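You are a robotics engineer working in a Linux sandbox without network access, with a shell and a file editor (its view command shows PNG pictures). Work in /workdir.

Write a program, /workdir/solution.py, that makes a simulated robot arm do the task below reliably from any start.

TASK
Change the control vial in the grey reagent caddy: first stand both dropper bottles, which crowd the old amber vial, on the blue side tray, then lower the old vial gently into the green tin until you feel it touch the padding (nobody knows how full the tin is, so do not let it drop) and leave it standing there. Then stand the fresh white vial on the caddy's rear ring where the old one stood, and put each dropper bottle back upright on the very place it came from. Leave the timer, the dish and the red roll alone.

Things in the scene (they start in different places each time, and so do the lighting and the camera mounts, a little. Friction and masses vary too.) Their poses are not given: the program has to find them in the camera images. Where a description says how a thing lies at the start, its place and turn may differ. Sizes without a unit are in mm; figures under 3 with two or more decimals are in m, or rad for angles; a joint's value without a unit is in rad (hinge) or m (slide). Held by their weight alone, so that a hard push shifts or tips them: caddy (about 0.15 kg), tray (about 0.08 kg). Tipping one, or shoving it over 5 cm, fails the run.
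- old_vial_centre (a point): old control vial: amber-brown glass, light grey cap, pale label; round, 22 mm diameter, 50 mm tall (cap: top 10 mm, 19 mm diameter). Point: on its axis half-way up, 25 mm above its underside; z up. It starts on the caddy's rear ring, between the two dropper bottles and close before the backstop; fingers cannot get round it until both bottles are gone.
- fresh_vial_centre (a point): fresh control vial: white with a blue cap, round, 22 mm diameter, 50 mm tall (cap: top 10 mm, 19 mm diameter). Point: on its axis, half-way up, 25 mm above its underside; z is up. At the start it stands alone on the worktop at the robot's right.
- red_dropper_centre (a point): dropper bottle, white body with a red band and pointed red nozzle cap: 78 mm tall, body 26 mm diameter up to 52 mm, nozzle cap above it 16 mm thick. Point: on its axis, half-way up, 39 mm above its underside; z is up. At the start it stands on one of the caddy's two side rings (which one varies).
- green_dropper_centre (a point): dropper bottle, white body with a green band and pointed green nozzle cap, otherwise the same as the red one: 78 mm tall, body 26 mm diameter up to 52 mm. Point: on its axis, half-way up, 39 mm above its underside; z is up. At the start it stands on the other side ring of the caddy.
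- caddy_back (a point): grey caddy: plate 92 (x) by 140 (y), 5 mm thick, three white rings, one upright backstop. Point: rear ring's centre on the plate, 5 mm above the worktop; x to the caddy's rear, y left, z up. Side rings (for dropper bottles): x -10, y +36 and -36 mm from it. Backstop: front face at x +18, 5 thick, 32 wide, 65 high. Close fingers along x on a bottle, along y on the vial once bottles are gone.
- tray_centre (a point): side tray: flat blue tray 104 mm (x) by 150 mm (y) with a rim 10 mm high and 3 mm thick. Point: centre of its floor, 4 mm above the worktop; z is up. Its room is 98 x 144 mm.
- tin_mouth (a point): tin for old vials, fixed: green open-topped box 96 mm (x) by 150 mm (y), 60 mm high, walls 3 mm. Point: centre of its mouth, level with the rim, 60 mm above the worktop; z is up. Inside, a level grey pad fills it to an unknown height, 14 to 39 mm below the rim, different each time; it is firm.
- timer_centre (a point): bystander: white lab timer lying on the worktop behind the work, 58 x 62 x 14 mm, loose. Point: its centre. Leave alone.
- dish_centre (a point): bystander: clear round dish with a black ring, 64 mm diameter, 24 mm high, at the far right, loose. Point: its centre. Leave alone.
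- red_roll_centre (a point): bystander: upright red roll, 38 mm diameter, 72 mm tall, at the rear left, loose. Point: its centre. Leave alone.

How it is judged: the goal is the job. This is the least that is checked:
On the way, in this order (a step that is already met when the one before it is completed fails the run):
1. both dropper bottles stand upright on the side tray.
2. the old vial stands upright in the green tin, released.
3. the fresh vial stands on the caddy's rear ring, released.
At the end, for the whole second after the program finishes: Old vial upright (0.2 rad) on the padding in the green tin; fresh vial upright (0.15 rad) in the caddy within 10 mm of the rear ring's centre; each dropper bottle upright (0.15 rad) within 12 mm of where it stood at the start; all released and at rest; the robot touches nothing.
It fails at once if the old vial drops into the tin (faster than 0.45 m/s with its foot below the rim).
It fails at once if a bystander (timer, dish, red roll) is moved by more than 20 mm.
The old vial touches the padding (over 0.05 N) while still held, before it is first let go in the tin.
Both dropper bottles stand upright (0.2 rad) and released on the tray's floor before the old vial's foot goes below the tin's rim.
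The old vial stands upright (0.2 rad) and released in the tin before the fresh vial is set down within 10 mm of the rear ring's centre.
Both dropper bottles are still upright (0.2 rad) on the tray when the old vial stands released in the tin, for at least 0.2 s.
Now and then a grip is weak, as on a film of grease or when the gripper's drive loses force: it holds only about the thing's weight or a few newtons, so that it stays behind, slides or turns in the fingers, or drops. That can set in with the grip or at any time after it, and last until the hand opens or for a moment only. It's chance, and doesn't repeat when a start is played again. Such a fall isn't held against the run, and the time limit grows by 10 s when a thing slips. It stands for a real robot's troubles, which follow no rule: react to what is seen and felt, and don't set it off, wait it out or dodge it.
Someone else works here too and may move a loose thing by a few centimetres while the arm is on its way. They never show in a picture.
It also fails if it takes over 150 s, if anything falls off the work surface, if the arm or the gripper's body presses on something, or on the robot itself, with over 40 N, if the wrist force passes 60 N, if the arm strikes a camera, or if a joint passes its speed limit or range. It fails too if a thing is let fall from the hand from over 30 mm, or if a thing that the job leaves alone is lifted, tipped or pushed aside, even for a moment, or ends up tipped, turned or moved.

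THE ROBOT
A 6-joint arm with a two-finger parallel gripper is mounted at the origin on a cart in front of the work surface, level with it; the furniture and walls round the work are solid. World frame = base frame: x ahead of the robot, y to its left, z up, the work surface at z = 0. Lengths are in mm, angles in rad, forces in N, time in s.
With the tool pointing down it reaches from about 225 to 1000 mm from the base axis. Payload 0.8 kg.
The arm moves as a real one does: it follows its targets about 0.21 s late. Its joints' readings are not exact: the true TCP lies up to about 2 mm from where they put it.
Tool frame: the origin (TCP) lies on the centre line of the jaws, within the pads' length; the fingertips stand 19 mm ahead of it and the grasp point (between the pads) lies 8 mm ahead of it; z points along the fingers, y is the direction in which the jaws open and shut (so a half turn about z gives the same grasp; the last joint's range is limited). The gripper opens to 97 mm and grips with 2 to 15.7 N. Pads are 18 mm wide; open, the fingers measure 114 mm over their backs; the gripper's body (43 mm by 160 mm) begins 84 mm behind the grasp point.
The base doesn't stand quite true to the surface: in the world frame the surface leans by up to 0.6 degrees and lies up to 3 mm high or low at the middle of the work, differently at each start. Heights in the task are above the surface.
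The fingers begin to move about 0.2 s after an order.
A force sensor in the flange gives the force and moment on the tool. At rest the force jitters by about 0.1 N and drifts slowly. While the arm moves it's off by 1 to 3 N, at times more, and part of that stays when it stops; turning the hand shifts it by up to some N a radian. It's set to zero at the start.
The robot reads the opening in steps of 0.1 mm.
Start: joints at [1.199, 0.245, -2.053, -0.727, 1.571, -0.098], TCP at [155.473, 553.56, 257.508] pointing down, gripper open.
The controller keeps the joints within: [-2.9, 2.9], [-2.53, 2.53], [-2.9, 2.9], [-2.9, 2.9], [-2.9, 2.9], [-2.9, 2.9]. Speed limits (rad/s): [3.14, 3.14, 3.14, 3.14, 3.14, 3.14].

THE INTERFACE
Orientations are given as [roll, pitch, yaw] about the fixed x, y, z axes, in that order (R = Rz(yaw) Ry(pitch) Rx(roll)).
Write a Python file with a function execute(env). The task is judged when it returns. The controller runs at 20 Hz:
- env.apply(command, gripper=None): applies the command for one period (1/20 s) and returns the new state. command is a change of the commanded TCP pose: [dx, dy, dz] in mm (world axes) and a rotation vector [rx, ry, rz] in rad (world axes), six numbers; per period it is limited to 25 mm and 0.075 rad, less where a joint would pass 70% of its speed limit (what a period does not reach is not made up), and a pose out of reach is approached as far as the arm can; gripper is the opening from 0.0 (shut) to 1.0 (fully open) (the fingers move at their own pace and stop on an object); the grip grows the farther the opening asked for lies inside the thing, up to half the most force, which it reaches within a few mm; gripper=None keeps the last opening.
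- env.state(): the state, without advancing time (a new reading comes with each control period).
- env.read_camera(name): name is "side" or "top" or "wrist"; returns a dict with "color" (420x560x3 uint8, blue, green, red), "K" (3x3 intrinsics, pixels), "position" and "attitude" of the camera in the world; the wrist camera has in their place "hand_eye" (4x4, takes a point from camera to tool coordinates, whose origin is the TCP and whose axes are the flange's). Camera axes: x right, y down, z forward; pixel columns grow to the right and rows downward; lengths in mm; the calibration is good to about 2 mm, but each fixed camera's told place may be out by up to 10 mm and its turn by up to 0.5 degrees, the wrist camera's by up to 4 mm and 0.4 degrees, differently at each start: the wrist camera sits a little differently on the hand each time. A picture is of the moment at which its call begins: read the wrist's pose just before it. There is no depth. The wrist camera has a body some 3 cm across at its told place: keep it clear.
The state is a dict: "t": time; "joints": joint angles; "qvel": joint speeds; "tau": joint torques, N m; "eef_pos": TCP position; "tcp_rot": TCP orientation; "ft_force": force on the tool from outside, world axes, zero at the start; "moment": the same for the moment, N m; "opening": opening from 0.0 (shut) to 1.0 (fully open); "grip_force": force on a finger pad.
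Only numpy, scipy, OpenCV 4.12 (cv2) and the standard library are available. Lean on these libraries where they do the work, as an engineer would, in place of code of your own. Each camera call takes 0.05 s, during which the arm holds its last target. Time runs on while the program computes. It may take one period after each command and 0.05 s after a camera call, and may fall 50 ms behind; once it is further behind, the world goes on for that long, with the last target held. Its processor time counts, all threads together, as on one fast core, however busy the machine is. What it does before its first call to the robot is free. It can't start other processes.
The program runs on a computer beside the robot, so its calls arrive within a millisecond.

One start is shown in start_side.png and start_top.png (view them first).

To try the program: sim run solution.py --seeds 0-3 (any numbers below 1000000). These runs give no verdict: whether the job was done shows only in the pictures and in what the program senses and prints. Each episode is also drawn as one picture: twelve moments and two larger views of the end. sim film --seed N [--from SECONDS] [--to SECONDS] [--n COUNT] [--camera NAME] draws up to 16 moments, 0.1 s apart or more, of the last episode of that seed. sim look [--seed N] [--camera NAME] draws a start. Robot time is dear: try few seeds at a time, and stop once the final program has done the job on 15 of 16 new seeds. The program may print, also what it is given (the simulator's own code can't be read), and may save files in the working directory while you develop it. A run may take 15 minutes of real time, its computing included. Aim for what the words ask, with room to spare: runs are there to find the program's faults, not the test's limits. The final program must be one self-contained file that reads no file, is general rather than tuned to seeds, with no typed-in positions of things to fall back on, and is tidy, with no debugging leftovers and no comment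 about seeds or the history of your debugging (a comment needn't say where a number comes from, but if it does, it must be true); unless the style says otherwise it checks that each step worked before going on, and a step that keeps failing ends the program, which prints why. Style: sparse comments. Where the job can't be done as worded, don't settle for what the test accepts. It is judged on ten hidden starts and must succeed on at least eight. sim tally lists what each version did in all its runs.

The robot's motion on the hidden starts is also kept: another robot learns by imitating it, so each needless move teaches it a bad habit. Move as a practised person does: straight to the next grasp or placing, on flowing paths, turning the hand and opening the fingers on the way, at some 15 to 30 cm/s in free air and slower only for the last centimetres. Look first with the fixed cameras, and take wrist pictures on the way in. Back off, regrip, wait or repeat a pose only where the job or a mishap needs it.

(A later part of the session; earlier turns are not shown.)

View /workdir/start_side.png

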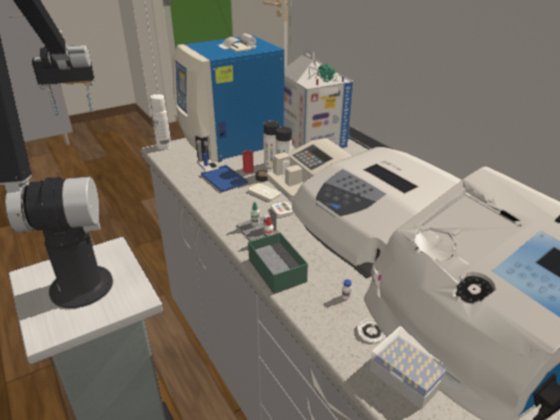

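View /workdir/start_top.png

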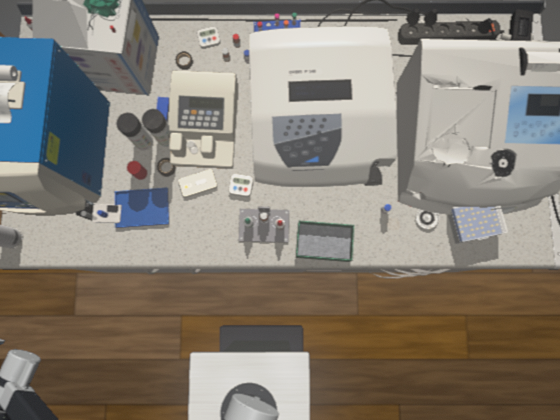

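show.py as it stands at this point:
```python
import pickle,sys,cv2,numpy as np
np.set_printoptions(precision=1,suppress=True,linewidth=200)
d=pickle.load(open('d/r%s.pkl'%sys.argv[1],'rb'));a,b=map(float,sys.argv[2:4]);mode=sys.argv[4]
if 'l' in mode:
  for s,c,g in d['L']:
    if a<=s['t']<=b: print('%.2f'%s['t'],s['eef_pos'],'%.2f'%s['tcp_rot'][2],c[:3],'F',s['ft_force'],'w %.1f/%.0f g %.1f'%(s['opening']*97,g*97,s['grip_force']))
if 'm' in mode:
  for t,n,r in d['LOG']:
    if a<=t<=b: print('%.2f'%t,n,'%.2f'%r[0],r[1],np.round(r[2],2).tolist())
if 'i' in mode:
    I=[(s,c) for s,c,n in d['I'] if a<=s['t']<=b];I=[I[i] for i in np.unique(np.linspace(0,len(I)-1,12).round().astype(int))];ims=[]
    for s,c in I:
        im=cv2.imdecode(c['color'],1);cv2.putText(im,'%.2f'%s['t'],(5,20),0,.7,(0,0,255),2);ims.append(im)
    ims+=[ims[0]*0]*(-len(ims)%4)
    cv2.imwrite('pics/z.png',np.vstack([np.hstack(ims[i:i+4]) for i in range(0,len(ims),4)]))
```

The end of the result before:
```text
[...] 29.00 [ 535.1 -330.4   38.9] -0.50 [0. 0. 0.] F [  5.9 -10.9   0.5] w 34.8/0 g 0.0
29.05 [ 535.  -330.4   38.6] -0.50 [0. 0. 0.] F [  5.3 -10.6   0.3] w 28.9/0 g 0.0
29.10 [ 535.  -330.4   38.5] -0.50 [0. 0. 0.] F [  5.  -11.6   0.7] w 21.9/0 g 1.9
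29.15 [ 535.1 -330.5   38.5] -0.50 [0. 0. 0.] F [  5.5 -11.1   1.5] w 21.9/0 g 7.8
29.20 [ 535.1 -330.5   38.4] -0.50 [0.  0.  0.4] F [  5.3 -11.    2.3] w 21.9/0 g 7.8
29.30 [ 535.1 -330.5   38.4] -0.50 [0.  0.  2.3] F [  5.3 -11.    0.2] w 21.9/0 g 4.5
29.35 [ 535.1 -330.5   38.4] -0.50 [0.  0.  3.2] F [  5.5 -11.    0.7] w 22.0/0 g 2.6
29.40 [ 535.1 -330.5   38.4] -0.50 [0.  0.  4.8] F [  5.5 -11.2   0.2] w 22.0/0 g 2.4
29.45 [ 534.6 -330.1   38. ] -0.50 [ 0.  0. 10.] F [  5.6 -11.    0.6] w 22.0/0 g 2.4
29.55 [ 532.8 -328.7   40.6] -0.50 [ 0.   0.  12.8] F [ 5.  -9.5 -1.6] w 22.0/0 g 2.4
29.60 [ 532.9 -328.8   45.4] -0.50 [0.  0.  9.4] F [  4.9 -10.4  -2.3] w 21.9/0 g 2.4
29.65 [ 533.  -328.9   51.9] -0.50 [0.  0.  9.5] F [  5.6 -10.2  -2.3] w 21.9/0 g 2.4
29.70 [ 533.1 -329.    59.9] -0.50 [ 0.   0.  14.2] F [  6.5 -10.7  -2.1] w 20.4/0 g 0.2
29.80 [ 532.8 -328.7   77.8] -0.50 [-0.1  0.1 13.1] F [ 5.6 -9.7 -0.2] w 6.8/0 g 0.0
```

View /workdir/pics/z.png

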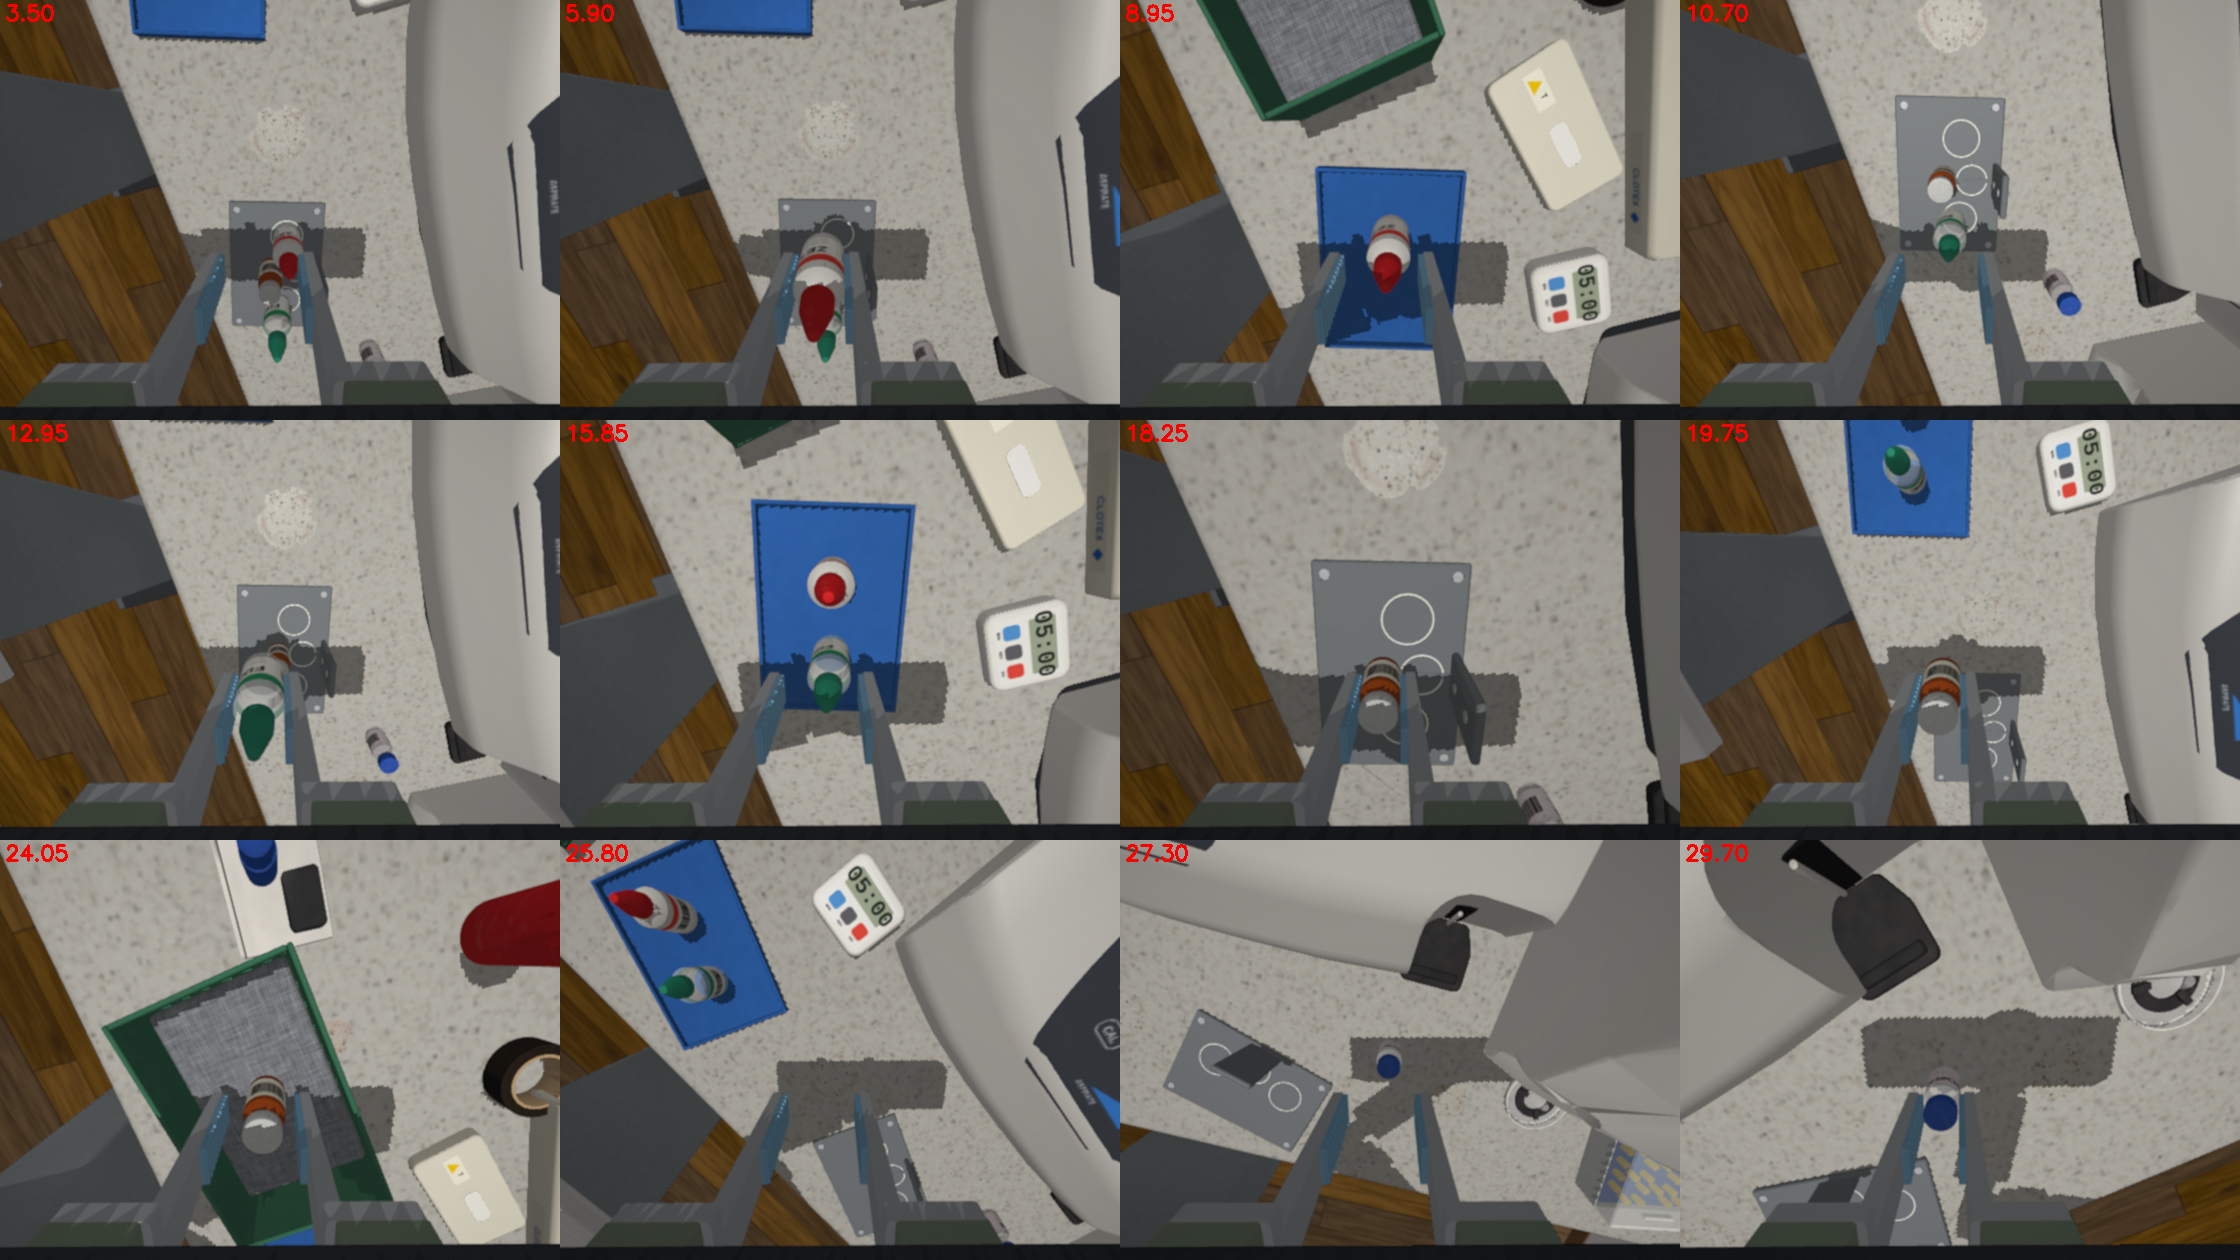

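```bash
cd /workdir; python3 show.py 28059860 25 27 l; python3 show.py 28067489 17.8 19.2 l; cat > g.py <<'E'
import pickle,sys
for t in sys.argv[1:]:
    d=pickle.load(open('d/r%s.pkl'%t,'rb'));o=[];last=0
    for s,c,g in d['L']:
        f=s['grip_force']
        if abs(f-last)>.4: o.append('%.2f:%.1f/%.1f'%(s['t'],f,s['opening']*97));last=f
    print(t,' '.join(o))
E
python3 g.py 28059860 28067489; sim tally
```

```text
25.00 [ 468.2 -439.1   61.8] -2.90 [ 0.   0.  -1.4] F [ 0.4  8.8 -0. ] w 38.0/38 g 0.0
25.05 [ 467.8 -438.7   55.3] -2.90 [ 0.   0.  -0.4] F [-1.4  9.2  0.2] w 38.0/38 g 0.0
25.10 [ 467.1 -438.1   49.6] -2.90 [ 0.  0. -0.] F [0.4 9.3 0.4] w 38.0/38 g 0.0
25.15 [ 466.5 -437.5   45.2] -2.90 [ 0.  0. -0.] F [-0.3  9.5  0.2] w 38.0/0 g 0.0
25.20 [ 466.1 -437.2   42.2] -2.90 [0. 0. 0.] F [-0.7  9.4  0.4] w 38.0/0 g 0.0
25.25 [ 465.9 -437.    40.2] -2.90 [0. 0. 0.] F [-0.8  9.7  0.3] w 38.0/0 g 0.0
25.30 [ 465.8 -436.9   39. ] -2.90 [0. 0. 0.] F [-0.5  9.5  0.4] w 38.0/0 g 0.0
25.35 [ 465.7 -436.8   38.2] -2.90 [0. 0. 0.] F [-0.8  9.3 -0. ] w 34.8/0 g 0.0
25.40 [ 465.7 -436.8   37.7] -2.90 [0. 0. 0.] F [-0.9  9.2  0.3] w 28.9/0 g 0.0
25.45 [ 465.6 -436.7   37.3] -2.90 [0. 0. 0.] F [-0.7  9.2  0.3] w 21.9/0 g 1.8
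25.50 [ 465.7 -436.8   37.3] -2.90 [0. 0. 0.] F [-1.1  9.5  2.2] w 21.9/0 g 7.9
25.55 [ 465.7 -436.9   37.3] -2.90 [0.  0.  0.4] F [-1.   9.7  2.8] w 21.9/0 g 7.9
25.65 [ 465.7 -436.8   37.1] -2.90 [0.  0.  2.3] F [-0.9  9.6 -0.1] w 21.9/0 g 4.4
25.70 [ 465.6 -436.8   36.9] -2.90 [0.  0.  3.2] F [-0.3  9.6 -0.2] w 22.0/0 g 1.1
25.75 [ 465.5 -436.6   36.9] -2.90 [0.  0.  4.8] F [-0.2  9.6 -0. ] w 22.0/0 g 0.9
25.80 [ 465.  -436.1   36.4] -2.90 [ 0.  0. 10.] F [-0.8  9.4  0.1] w 22.0/0 g 0.8
25.90 [ 463.7 -434.7   38.9] -2.90 [ 0.   0.  12.8] F [-0.6 10.  -1.1] w 22.0/0 g 0.8
25.95 [ 463.8 -434.9   43.7] -2.90 [0.  0.  9.4] F [0.1 9.6 0.1] w 22.0/0 g 0.8
26.00 [ 463.9 -435.    50.3] -2.90 [0.  0.  9.5] F [-1.3  9.4 -0.1] w 22.0/0 g 0.8
26.05 [ 464.  -435.1   58.4] -2.90 [ 0.   0.  14.2] F [0.7 9.  0.1] w 21.6/0 g 0.7
26.15 [ 463.8 -434.8   76.5] -2.90 [ 0.   0.  14.2] F [-0.7  8.7 -0.3] w 8.4/0 g 0.0
17.80 [ 459.6 -203.9   53.6] 1.30 [ 0.   0.  -0.1] F [0.1 0.3 0.5] w 38.0/38 g 0.0
17.85 [ 459.  -203.8   50. ] 1.30 [ 0.  0. -0.] F [ 0.2  1.  -0.8] w 38.0/0 g 0.0
17.90 [ 458.4 -203.6   47.4] 1.30 [0. 0. 0.] F [ 0.2  0.8 -0.7] w 38.0/0 g 0.0
17.95 [ 457.9 -203.5   45.8] 1.30 [0. 0. 0.] F [-0.   0.8  0.6] w 38.0/0 g 0.0
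18.00 [ 457.6 -203.4   44.8] 1.30 [0. 0. 0.] F [-0.2  0.6  0.5] w 38.0/0 g 0.0
18.05 [ 457.3 -203.4   44.2] 1.30 [0. 0. 0.] F [0.3 0.2 0.7] w 34.8/0 g 0.0
18.10 [ 457.1 -203.5   43.8] 1.30 [0. 0. 0.] F [0.2 0.1 0.5] w 28.9/0 g 0.0
18.15 [ 456.9 -203.5   43.5] 1.30 [0. 0. 0.] F [ 0.3 -0.3 -0.4] w 21.9/0 g 2.0
18.20 [ 457.  -203.6   43.5] 1.30 [0. 0. 0.] F [-0.2  0.4  2.2] w 21.9/0 g 7.9
18.25 [ 457.  -203.6   43.5] 1.30 [0.  0.  0.4] F [-0.6  0.4  3.6] w 21.9/0 g 7.9
18.35 [ 456.9 -203.6   43.3] 1.30 [0.  0.  2.3] F [ 0.1  0.  -0. ] w 21.9/0 g 6.5
18.40 [ 456.7 -203.5   43.3] 1.30 [0.  0.  3.2] F [0.3 0.1 0.5] w 21.9/0 g 5.6
18.45 [ 456.5 -203.5   43.2] 1.30 [0.  0.  4.7] F [ 0.1 -0.2  1.1] w 21.9/0 g 5.5
18.50 [ 455.6 -203.    42.5] 1.30 [ 0.  0. 10.] F [-0.2 -0.2  0.3] w 21.9/0 g 5.5
18.60 [ 454.2 -202.2   46.6] 1.30 [ 0.   0.  12.8] F [-1.2  0.7 -1.2] w 21.9/0 g 5.5
18.65 [ 454.5 -202.3   51.6] 1.30 [0.  0.  9.4] F [-0.6  0.8 -1.7] w 21.9/0 g 5.5
18.70 [ 454.4 -202.3   57.8] 1.30 [0.  0.  9.5] F [ 0.4 -0.4 -1.5] w 21.9/0 g 5.5
18.75 [ 454.3 -202.2   65.1] 1.30 [ 0.   0.  14.2] F [-0.  -0.3 -0.2] w 21.9/0 g 5.5
18.85 [ 453.  -201.5   81.9] 1.30 [ 0.  0. 14.] F [-0.4  0.7 -0.8] w 21.9/0 g 5.5
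18.90 [ 452.2 -201.    90.1] 1.30 [0.  0.2 8.5] F [ 0.4  0.6 -0.8] w 21.9/0 g 5.5
18.95 [ 451.3 -200.5   98.2] 1.30 [0.1 1.  7.4] F [-0.1  0.9 -1.6] w 21.9/0 g 5.5
19.00 [ 451.2 -200.4  106.9] 1.30 [0.4 4.6 8.3] F [-0.8 -1.1 -0.8] w 21.9/0 g 5.5
19.10 [ 451.3 -200.4  123.9] 1.30 [0.8 9.3 4.8] F [-0.5  0.4  0.2] w 21.9/0 g 5.5
19.15 [ 451.3 -199.8  130.9] 1.29 [0.8 8.9 1.5] F [-0.6 -1.4 -0. ] w 21.9/0 g 5.5
19.20 [ 451.4 -197.2  136.5] 1.29 [ 1.  10.9  0.5] F [-0.9 -0.5  0.7] w 21.9/0 g 5.5
28059860 2.90:3.2/25.9 2.95:7.8/25.9 6.80:0.0/29.1 9.70:3.2/25.9 9.75:7.8/25.9 13.35:0.0/29.1 16.35:1.8/21.9 16.40:7.8/21.9 17.20:4.6/21.9 17.30:7.9/21.9 21.10:0.0/25.1 25.45:1.8/21.9 25.50:7.9/21.9 25.65:4.4/21.9 25.70:1.1/22.0 26.05:0.7/21.6 26.15:0.0/8.4
28067489 4.80:2.6/25.9 4.85:7.9/25.8 8.35:0.0/29.1 11.60:2.7/25.9 11.65:7.9/25.8 15.25:0.0/29.1 18.15:2.0/21.9 18.20:7.9/21.9 18.35:6.5/21.9 18.40:5.6/21.9 23.45:7.9/21.9 23.70:0.0/25.1 29.10:1.9/21.9 29.15:7.8/21.9 29.30:4.5/21.9 29.35:2.6/22.0 29.70:0.2/20.4
version 1, cap.py: 8 runs, on seeds 0-7; peak wrist force 0 N, highest fall 0 mm, largest shift of a thing to be left alone 0 mm
version 2, survey.py: 3 runs, on seeds 8-10; peak wrist force 0 N, highest fall 0 mm, largest shift of a thing to be left alone 0 mm
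version 3, dev.py: 2 runs, on seeds 0-1; peak wrist force 15 N, highest fall 0 mm, largest shift of a thing to be left alone 346 mm
The program as it stands hasn't run.
```

```bash
cd /workdir; cat > dv.py <<'E'
import pickle,sys,numpy as np
np.set_printoptions(precision=1,suppress=True,linewidth=200)
d=pickle.load(open('d/r%s.pkl'%sys.argv[1],'rb'));L=d['L']
t=np.array([s['t'] for s,c,g in L]);p=np.array([s['eef_pos'] for s,c,g in L]);c=d['I'][0][0]['eef_pos']+np.cumsum([c[:3] for s,c,g in L],0)
for i in range(len(t)):
  if float(sys.argv[2])<t[i]<float(sys.argv[3]):
    lag=np.array([np.interp(t[i]-.19,t,c[:,k]) for k in range(3)]);r=p[i,:2]/np.linalg.norm(p[i,:2]);e=p[i]-lag
    print('%.2f'%t[i],c[i],p[i],'rad %.1f tan %.1f z %.1f'%(e[:2]@r,e[1]*r[0]-e[0]*r[1],e[2]),'%.1f'%L[i][0]['ft_force'][2],np.round(L[i][0]['joints'],2).tolist() if i%10==0 else '')
E
python3 dv.py 28059860 5 10.6; python3 dv.py 28059860 21 25|awk 'NR%3==0'
```

```text
5.10 [445.   -5.4 152.2] [443.5  28.9 152.2] rad 0.4 tan 7.4 z -0.9 -0.5 [-0.06, 0.26, -2.46, -1.15, 1.57, -1.46]
5.15 [446.5 -10.9 150.4] [443.6  19.8 152.2] rad 0.1 tan 8.4 z -0.9 0.2 
5.20 [448.2 -15.8 147.2] [443.9  11.8 152.2] rad 0.1 tan 9.8 z -0.7 -0.3 
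5.25 [449.8 -19.9 139.5] [444.5   4.7 152.6] rad -0.0 tan 6.8 z 0.0 -1.9 
5.35 [450.  -20.4 128.5] [446.7  -7.2 150.7] rad -0.3 tan 4.6 z 1.0 0.1 
5.40 [450.2 -20.4 119.7] [447.7 -11.4 147.5] rad -1.0 tan 5.2 z 1.8 -0.1 
5.45 [450.3 -20.4 110.3] [449.4 -14.5 143.1] rad -0.6 tan 5.4 z 4.7 -0.2 
5.50 [450.4 -20.4  96.1] [451.  -16.7 137.4] rad 0.9 tan 3.5 z 4.5 0.2 
5.60 [450.4 -20.5  82.1] [452.1 -19.  121.4] rad 1.8 tan 1.5 z 3.5 -1.0 
5.65 [450.5 -20.5  73.8] [451.9 -19.4 112.8] rad 1.5 tan 1.1 z 5.3 -1.6 
5.70 [450.5 -20.5  66.7] [452.1 -19.8 104.4] rad 1.7 tan 0.7 z 9.7 -0.7 [-0.17, 0.42, -2.47, -1.33, 1.57, -1.57]
5.75 [450.6 -20.5  61. ] [452.2 -20.   95.7] rad 1.8 tan 0.5 z 8.0 -0.7 
5.80 [450.6 -20.5  56.7] [452.2 -20.1  87.1] rad 1.7 tan 0.4 z 6.6 -0.9 
5.85 [450.6 -20.5  53.5] [452.  -20.2  79.2] rad 1.5 tan 0.4 z 6.8 -0.7 
5.90 [450.6 -20.5  51.4] [451.8 -20.2  72.3] rad 1.2 tan 0.4 z 6.7 -0.7 
5.95 [450.6 -20.5  50.1] [451.6 -20.2  66.5] rad 1.0 tan 0.4 z 6.3 -1.2 
6.00 [450.6 -20.5  49.2] [451.5 -20.2  61.9] rad 0.9 tan 0.4 z 5.8 -0.1 
6.05 [450.6 -20.5  48.3] [451.4 -20.2  58.3] rad 0.8 tan 0.3 z 5.2 0.2 
6.10 [450.6 -20.5  47.4] [451.3 -20.2  55.6] rad 0.7 tan 0.4 z 4.5 -0.5 
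6.15 [450.6 -20.5  46.5] [451.3 -20.2  53.6] rad 0.7 tan 0.4 z 3.7 -0.5 
6.20 [450.6 -20.5  45.6] [451.2 -20.2  52. ] rad 0.6 tan 0.4 z 3.0 -0.1 [-0.17, 0.59, -2.48, -1.51, 1.57, -1.57]
6.25 [450.6 -20.5  44.7] [451.2 -20.2  50.6] rad 0.6 tan 0.4 z 2.5 0.2 
6.30 [450.6 -20.5  43.8] [451.2 -20.2  49.4] rad 0.6 tan 0.4 z 2.2 -0.7 
6.35 [450.6 -20.5  42.9] [451.1 -20.2  48.3] rad 0.5 tan 0.4 z 2.0 -0.8 
6.40 [450.6 -20.5  42. ] [451.1 -20.2  47.2] rad 0.5 tan 0.4 z 1.8 0.2 
6.45 [450.6 -20.5  41.1] [451.  -20.2  46.1] rad 0.4 tan 0.4 z 1.6 -0.4 
6.50 [450.6 -20.5  40.2] [451.  -20.2  45.1] rad 0.4 tan 0.4 z 1.5 -0.4 
6.55 [450.6 -20.5  39.3] [451.  -20.1  44.2] rad 0.4 tan 0.4 z 1.4 7.5 
6.60 [450.6 -20.5  44.4] [451.8 -20.3  44.1] rad 1.2 tan 0.3 z 2.3 13.7 
6.65 [450.6 -20.5  44.4] [452.  -20.3  43.9] rad 1.4 tan 0.3 z 3.0 15.1 
6.70 [450.6 -20.5  44.4] [452.  -20.3  43.9] rad 1.4 tan 0.3 z 3.9 14.3 [-0.17, 0.62, -2.48, -1.54, 1.57, -1.57]
6.75 [450.6 -20.5  44.4] [452.  -20.3  43.9] rad 1.4 tan 0.3 z 3.6 14.4 
6.80 [450.6 -20.5  44.4] [450.9 -20.1  43. ] rad 0.3 tan 0.4 z -1.3 -0.4 
6.85 [450.6 -20.5  44.5] [450.5 -20.1  42.7] rad -0.1 tan 0.5 z -1.6 0.1 
6.90 [450.6 -20.5  45.2] [450.2 -20.   42.5] rad -0.4 tan 0.5 z -1.9 -0.2 
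6.95 [450.6 -20.5  47. ] [449.9 -20.   42.3] rad -0.7 tan 0.5 z -2.1 0.1 
7.00 [450.6 -20.5  50.2] [449.7 -20.   42.5] rad -0.9 tan 0.6 z -1.9 0.1 
7.05 [450.6 -20.5  55. ] [449.7 -19.9  43.4] rad -0.9 tan 0.6 z -1.2 -0.8 
7.10 [450.6 -20.5  61.3] [449.8 -20.   45.2] rad -0.8 tan 0.6 z -0.4 -0.2 
7.15 [450.6 -20.5  69. ] [449.9 -20.   48. ] rad -0.7 tan 0.5 z 0.3 -0.4 
7.25 [450.6 -20.5  87.3] [450.2 -20.   56.9] rad -0.4 tan 0.5 z 0.7 -0.6 [-0.17, 0.58, -2.49, -1.49, 1.57, -1.57]
7.30 [450.6 -20.5  97. ] [450.1 -20.   62.1] rad -0.5 tan 0.5 z -0.7 -1.5 
7.35 [450.6 -20.4 106.2] [449.3 -19.9  68.5] rad -1.3 tan 0.6 z -2.3 -0.5 
7.40 [450.7 -18.3 117.9] [448.5 -19.7  76.5] rad -2.1 tan 0.7 z -3.4 -0.5 
7.50 [451.  -12.3 126.2] [446.4 -19.4  94.2] rad -4.3 tan 1.0 z -4.6 1.0 
7.55 [451.3  -5.5 129.8] [446.3 -19.3 102.5] rad -4.3 tan 0.4 z -6.0 -0.1 
7.60 [451.8   3.4 131.9] [446.4 -18.3 109.7] rad -4.3 tan -0.8 z -9.0 -0.6 
7.65 [452.6  20.4 133. ] [446.7 -15.5 116.1] rad -4.2 tan -0.9 z -6.8 0.3 
7.75 [453.6  40.1 133.1] [447.6  -3.3 125.1] rad -3.8 tan 0.4 z -5.0 1.5 
7.80 [454.2  53.6 133.1] [448.    4.3 127.8] rad -3.9 tan -2.4 z -4.3 1.6 
7.85 [454.9  67.1 133.1] [448.6  13.9 129.5] rad -4.4 tan -8.4 z -3.5 0.1 [-0.1, 0.34, -2.47, -1.23, 1.57, -1.49]
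7.90 [455.9  87.3 133.1] [449.2  24.9 130.5] rad -4.4 tan -7.2 z -2.5 0.4 
8.00 [456.9 107.5 133.1] [450.8  50.1 132. ] rad -4.2 tan -5.8 z -1.1 0.4 
8.05 [457.5 121.  133.1] [451.7  62.2 133. ] rad -4.6 tan -8.4 z -0.1 -1.2 
8.10 [458.2 134.5 133.1] [452.7  74.8 134.2] rad -5.6 tan -13.8 z 1.1 0.5 
8.15 [459.2 154.7 133.1] [453.8  87.9 135.4] rad -4.9 tan -10.8 z 2.4 0.3 
8.25 [460.2 175.  133.1] [455.7 115.4 136.4] rad -3.9 tan -7.6 z 3.3 -0.0 
8.30 [460.9 188.4 133.1] [456.5 128.1 136.5] rad -4.7 tan -9.6 z 3.4 0.9 
8.35 [461.5 201.8 133.1] [457.1 141.  136.5] rad -6.7 tan -14.4 z 3.4 -0.1 
8.40 [462.4 220.1 133.1] [457.9 154.3 136.5] rad -5.8 tan -11.3 z 3.5 0.6 
8.50 [463.6 235.3 132.2] [459.6 181.6 136.6] rad -4.8 tan -8.4 z 3.6 -0.6 [0.26, 0.37, -2.36, -1.16, 1.57, -1.13]
8.55 [464.7 243.3 130.4] [460.4 193.6 136.7] rad -5.8 tan -10.4 z 3.6 0.3 
8.60 [465.6 249.1 127.2] [461.1 205.  136.5] rad -8.1 tan -14.6 z 3.5 -0.7 
8.65 [466.2 253.2 119.5] [461.9 215.6 136. ] rad -6.8 tan -11.8 z 3.4 0.0 
8.75 [466.3 253.8 108.5] [463.4 232.7 131.9] rad -6.5 tan -9.9 z 2.1 0.4 
8.80 [466.2 253.9  99.7] [464.2 238.9 128.2] rad -6.4 tan -9.1 z 2.6 0.3 
8.85 [466.2 253.9  90.3] [465.3 243.7 123.5] rad -5.3 tan -8.0 z 5.1 1.0 
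8.90 [466.2 253.9  80.8] [465.8 246.9 117. ] rad -3.5 tan -5.7 z 4.1 -0.5 
8.95 [466.2 253.9  71.7] [465.9 248.9 109.4] rad -2.6 tan -4.2 z 2.7 -0.5 
9.00 [466.2 253.9  63.4] [466.4 250.3 101.5] rad -1.5 tan -3.2 z 3.6 -0.2 
9.05 [466.2 253.9  56.4] [467.1 251.3  93.2] rad -0.4 tan -2.7 z 4.8 -0.0 [0.39, 0.52, -2.28, -1.24, 1.57, -1.01]
9.10 [466.2 253.9  51. ] [467.7 252.   84.9] rad 0.4 tan -2.4 z 5.9 -0.0 
9.15 [466.2 253.9  47. ] [468.1 252.5  76.9] rad 1.0 tan -2.2 z 6.8 1.0 
9.20 [466.2 253.9  44.6] [468.4 252.7  69.4] rad 1.4 tan -2.1 z 7.4 0.9 
9.25 [466.2 253.9  43.4] [468.5 252.8  63. ] rad 1.5 tan -2.0 z 7.6 0.3 
9.30 [466.2 253.9  43.1] [468.5 252.9  57.7] rad 1.6 tan -1.9 z 7.5 0.0 
9.35 [466.2 253.9  43.1] [468.4 253.1  53.5] rad 1.6 tan -1.7 z 6.9 0.1 
9.40 [466.2 253.9  43.1] [468.2 253.4  50.4] rad 1.5 tan -1.4 z 6.0 -0.9 
9.45 [466.2 253.9  43.1] [468.  253.7  48.4] rad 1.5 tan -1.1 z 5.0 0.0 
9.50 [466.2 253.9  43.1] [467.9 254.   47.1] rad 1.5 tan -0.8 z 4.0 -0.1 
9.55 [466.2 253.9  43.1] [467.8 254.2  46.3] rad 1.6 tan -0.5 z 3.2 0.4 [0.39, 0.64, -2.28, -1.36, 1.57, -1.01]
9.60 [466.2 253.9  43.1] [467.7 254.4  45.8] rad 1.6 tan -0.3 z 2.7 0.6 
9.65 [466.2 253.9  43.1] [467.6 254.6  45.5] rad 1.6 tan -0.1 z 2.4 0.6 
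9.70 [466.2 253.9  43.1] [467.6 254.7  45.2] rad 1.6 tan 0.1 z 2.2 1.1 
9.75 [466.2 253.9  43.1] [467.7 254.8  45.2] rad 1.8 tan 0.1 z 2.2 3.3 
9.80 [466.2 253.9  43.4] [467.7 254.9  45.2] rad 1.8 tan 0.1 z 2.2 4.2 
9.90 [466.2 253.9  45.7] [467.7 254.9  45.2] rad 1.8 tan 0.1 z 2.2 4.2 
9.95 [466.2 253.9  48.9] [467.7 254.9  45.2] rad 1.8 tan 0.1 z 2.1 4.2 
10.00 [466.2 253.9  53.7] [467.6 254.9  45.2] rad 1.8 tan 0.2 z 1.6 4.3 
10.05 [466.2 253.9  63.7] [467.4 254.8  45.2] rad 1.5 tan 0.2 z 0.4 7.6 
10.15 [466.2 253.9  76.4] [464.2 253.5  47.7] rad -1.9 tan 0.6 z -2.2 -0.1 [0.39, 0.64, -2.29, -1.34, 1.57, -1.01]
10.20 [466.2 253.9  85.8] [463.9 253.4  52.1] rad -2.2 tan 0.6 z -3.5 -0.5 
10.25 [466.2 253.9  95.3] [463.9 253.4  58.3] rad -2.3 tan 0.6 z -6.6 -0.5 
10.30 [466.2 253.9 109.6] [463.7 253.3  65.7] rad -2.4 tan 0.6 z -5.6 -1.0 
10.40 [466.2 253.7 123.5] [462.5 252.8  82.6] rad -3.7 tan 0.8 z -5.2 -0.8 
10.45 [466.1 252.7 131.8] [461.7 252.5  90.8] rad -4.6 tan 0.9 z -7.4 1.0 
10.50 [465.9 250.2 138.9] [460.7 252.   98.8] rad -5.7 tan 1.0 z -12.2 -1.4 
10.55 [465.3 242.5 146.7] [460.3 251.9 107.4] rad -6.0 tan 1.1 z -10.6 -1.4 
21.15 [ 512.  -234.1   71.7] [ 512.2 -233.7   70.1] rad 0.1 tan 0.5 z -1.5 -0.3 
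21.30 [ 512.  -234.1   78. ] [ 511.5 -233.3   69.4] rad -0.8 tan 0.6 z -2.2 0.1 
21.45 [ 512.  -234.1   97.2] [ 510.8 -232.9   74.1] rad -1.6 tan 0.6 z -1.1 -0.1 
21.65 [ 511.4 -236.1  126.7] [ 509.4 -232.1   95.4] rad -3.2 tan 0.8 z -3.4 -0.2 
21.85 [ 506.7 -252.5  136.3] [ 508.3 -235.8  122.2] rad -3.0 tan -0.6 z -5.4 1.0 
22.00 [ 499.7 -276.6  136.3] [ 506.3 -246.7  132.7] rad -2.3 tan 1.7 z -3.1 -0.1 
22.20 [ 492.5 -301.5  136.3] [ 499.3 -270.5  136.2] rad -3.5 tan 6.2 z -0.1 0.1 [-0.6, 0.46, -2.17, -1.06, 1.57, -0.57]
22.40 [ 484.4 -330.1  136.3] [ 492.  -298.8  140.9] rad -2.4 tan 4.2 z 4.6 0.1 
22.60 [ 478.8 -350.8  136.3] [ 484.3 -326.7  141.7] rad -2.5 tan 4.2 z 5.4 0.5 
22.75 [ 474.3 -368.9  136.3] [ 479.6 -343.3  141.7] rad -2.8 tan 4.1 z 5.4 -0.1 
22.95 [ 470.2 -385.8  136.3] [ 474.5 -363.4  141.7] rad -3.4 tan 5.0 z 5.4 1.6 
23.15 [ 467.  -400.   136.3] [ 470.1 -381.9  141.8] rad -3.0 tan 3.9 z 5.5 -0.6 
23.35 [ 465.  -410.1  136.3] [ 466.7 -397.1  141.9] rad -2.5 tan 2.8 z 5.6 0.6 
23.50 [ 464.  -417.4  136.3] [ 465.  -405.3  141.9] rad -2.6 tan 2.6 z 5.6 -0.9 
23.70 [ 463.5 -422.9  136.3] [ 463.6 -413.9  141.9] rad -2.7 tan 2.5 z 5.6 -0.3 
23.90 [ 463.5 -427.1  136.3] [ 463.  -420.2  141.9] rad -2.4 tan 1.8 z 5.7 0.4 
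24.10 [ 463.7 -430.5  136.3] [ 462.9 -425.   142. ] rad -2.1 tan 1.3 z 5.7 0.4 [-0.83, 0.52, -2.02, -0.97, 1.57, 1.37]
24.25 [ 464.3 -433.3  135.1] [ 463.  -427.7  142. ] rad -2.1 tan 1.3 z 5.7 1.3 
24.45 [ 465.3 -436.2  115.5] [ 463.5 -430.8  140.2] rad -2.4 tan 1.3 z 5.5 1.2 
24.65 [ 465.3 -436.6   74.5] [ 465.4 -434.8  119.3] rad -1.0 tan 1.1 z 7.2 -0.6 
24.80 [ 465.1 -436.7   49.6] [ 467.3 -437.6   93.9] rad 2.1 tan 0.5 z 11.7 -0.6 
24.95 [ 465.1 -436.7   37. ] [ 468.1 -438.9   68.8] rad 3.7 tan 0.4 z 13.4 -1.1
```

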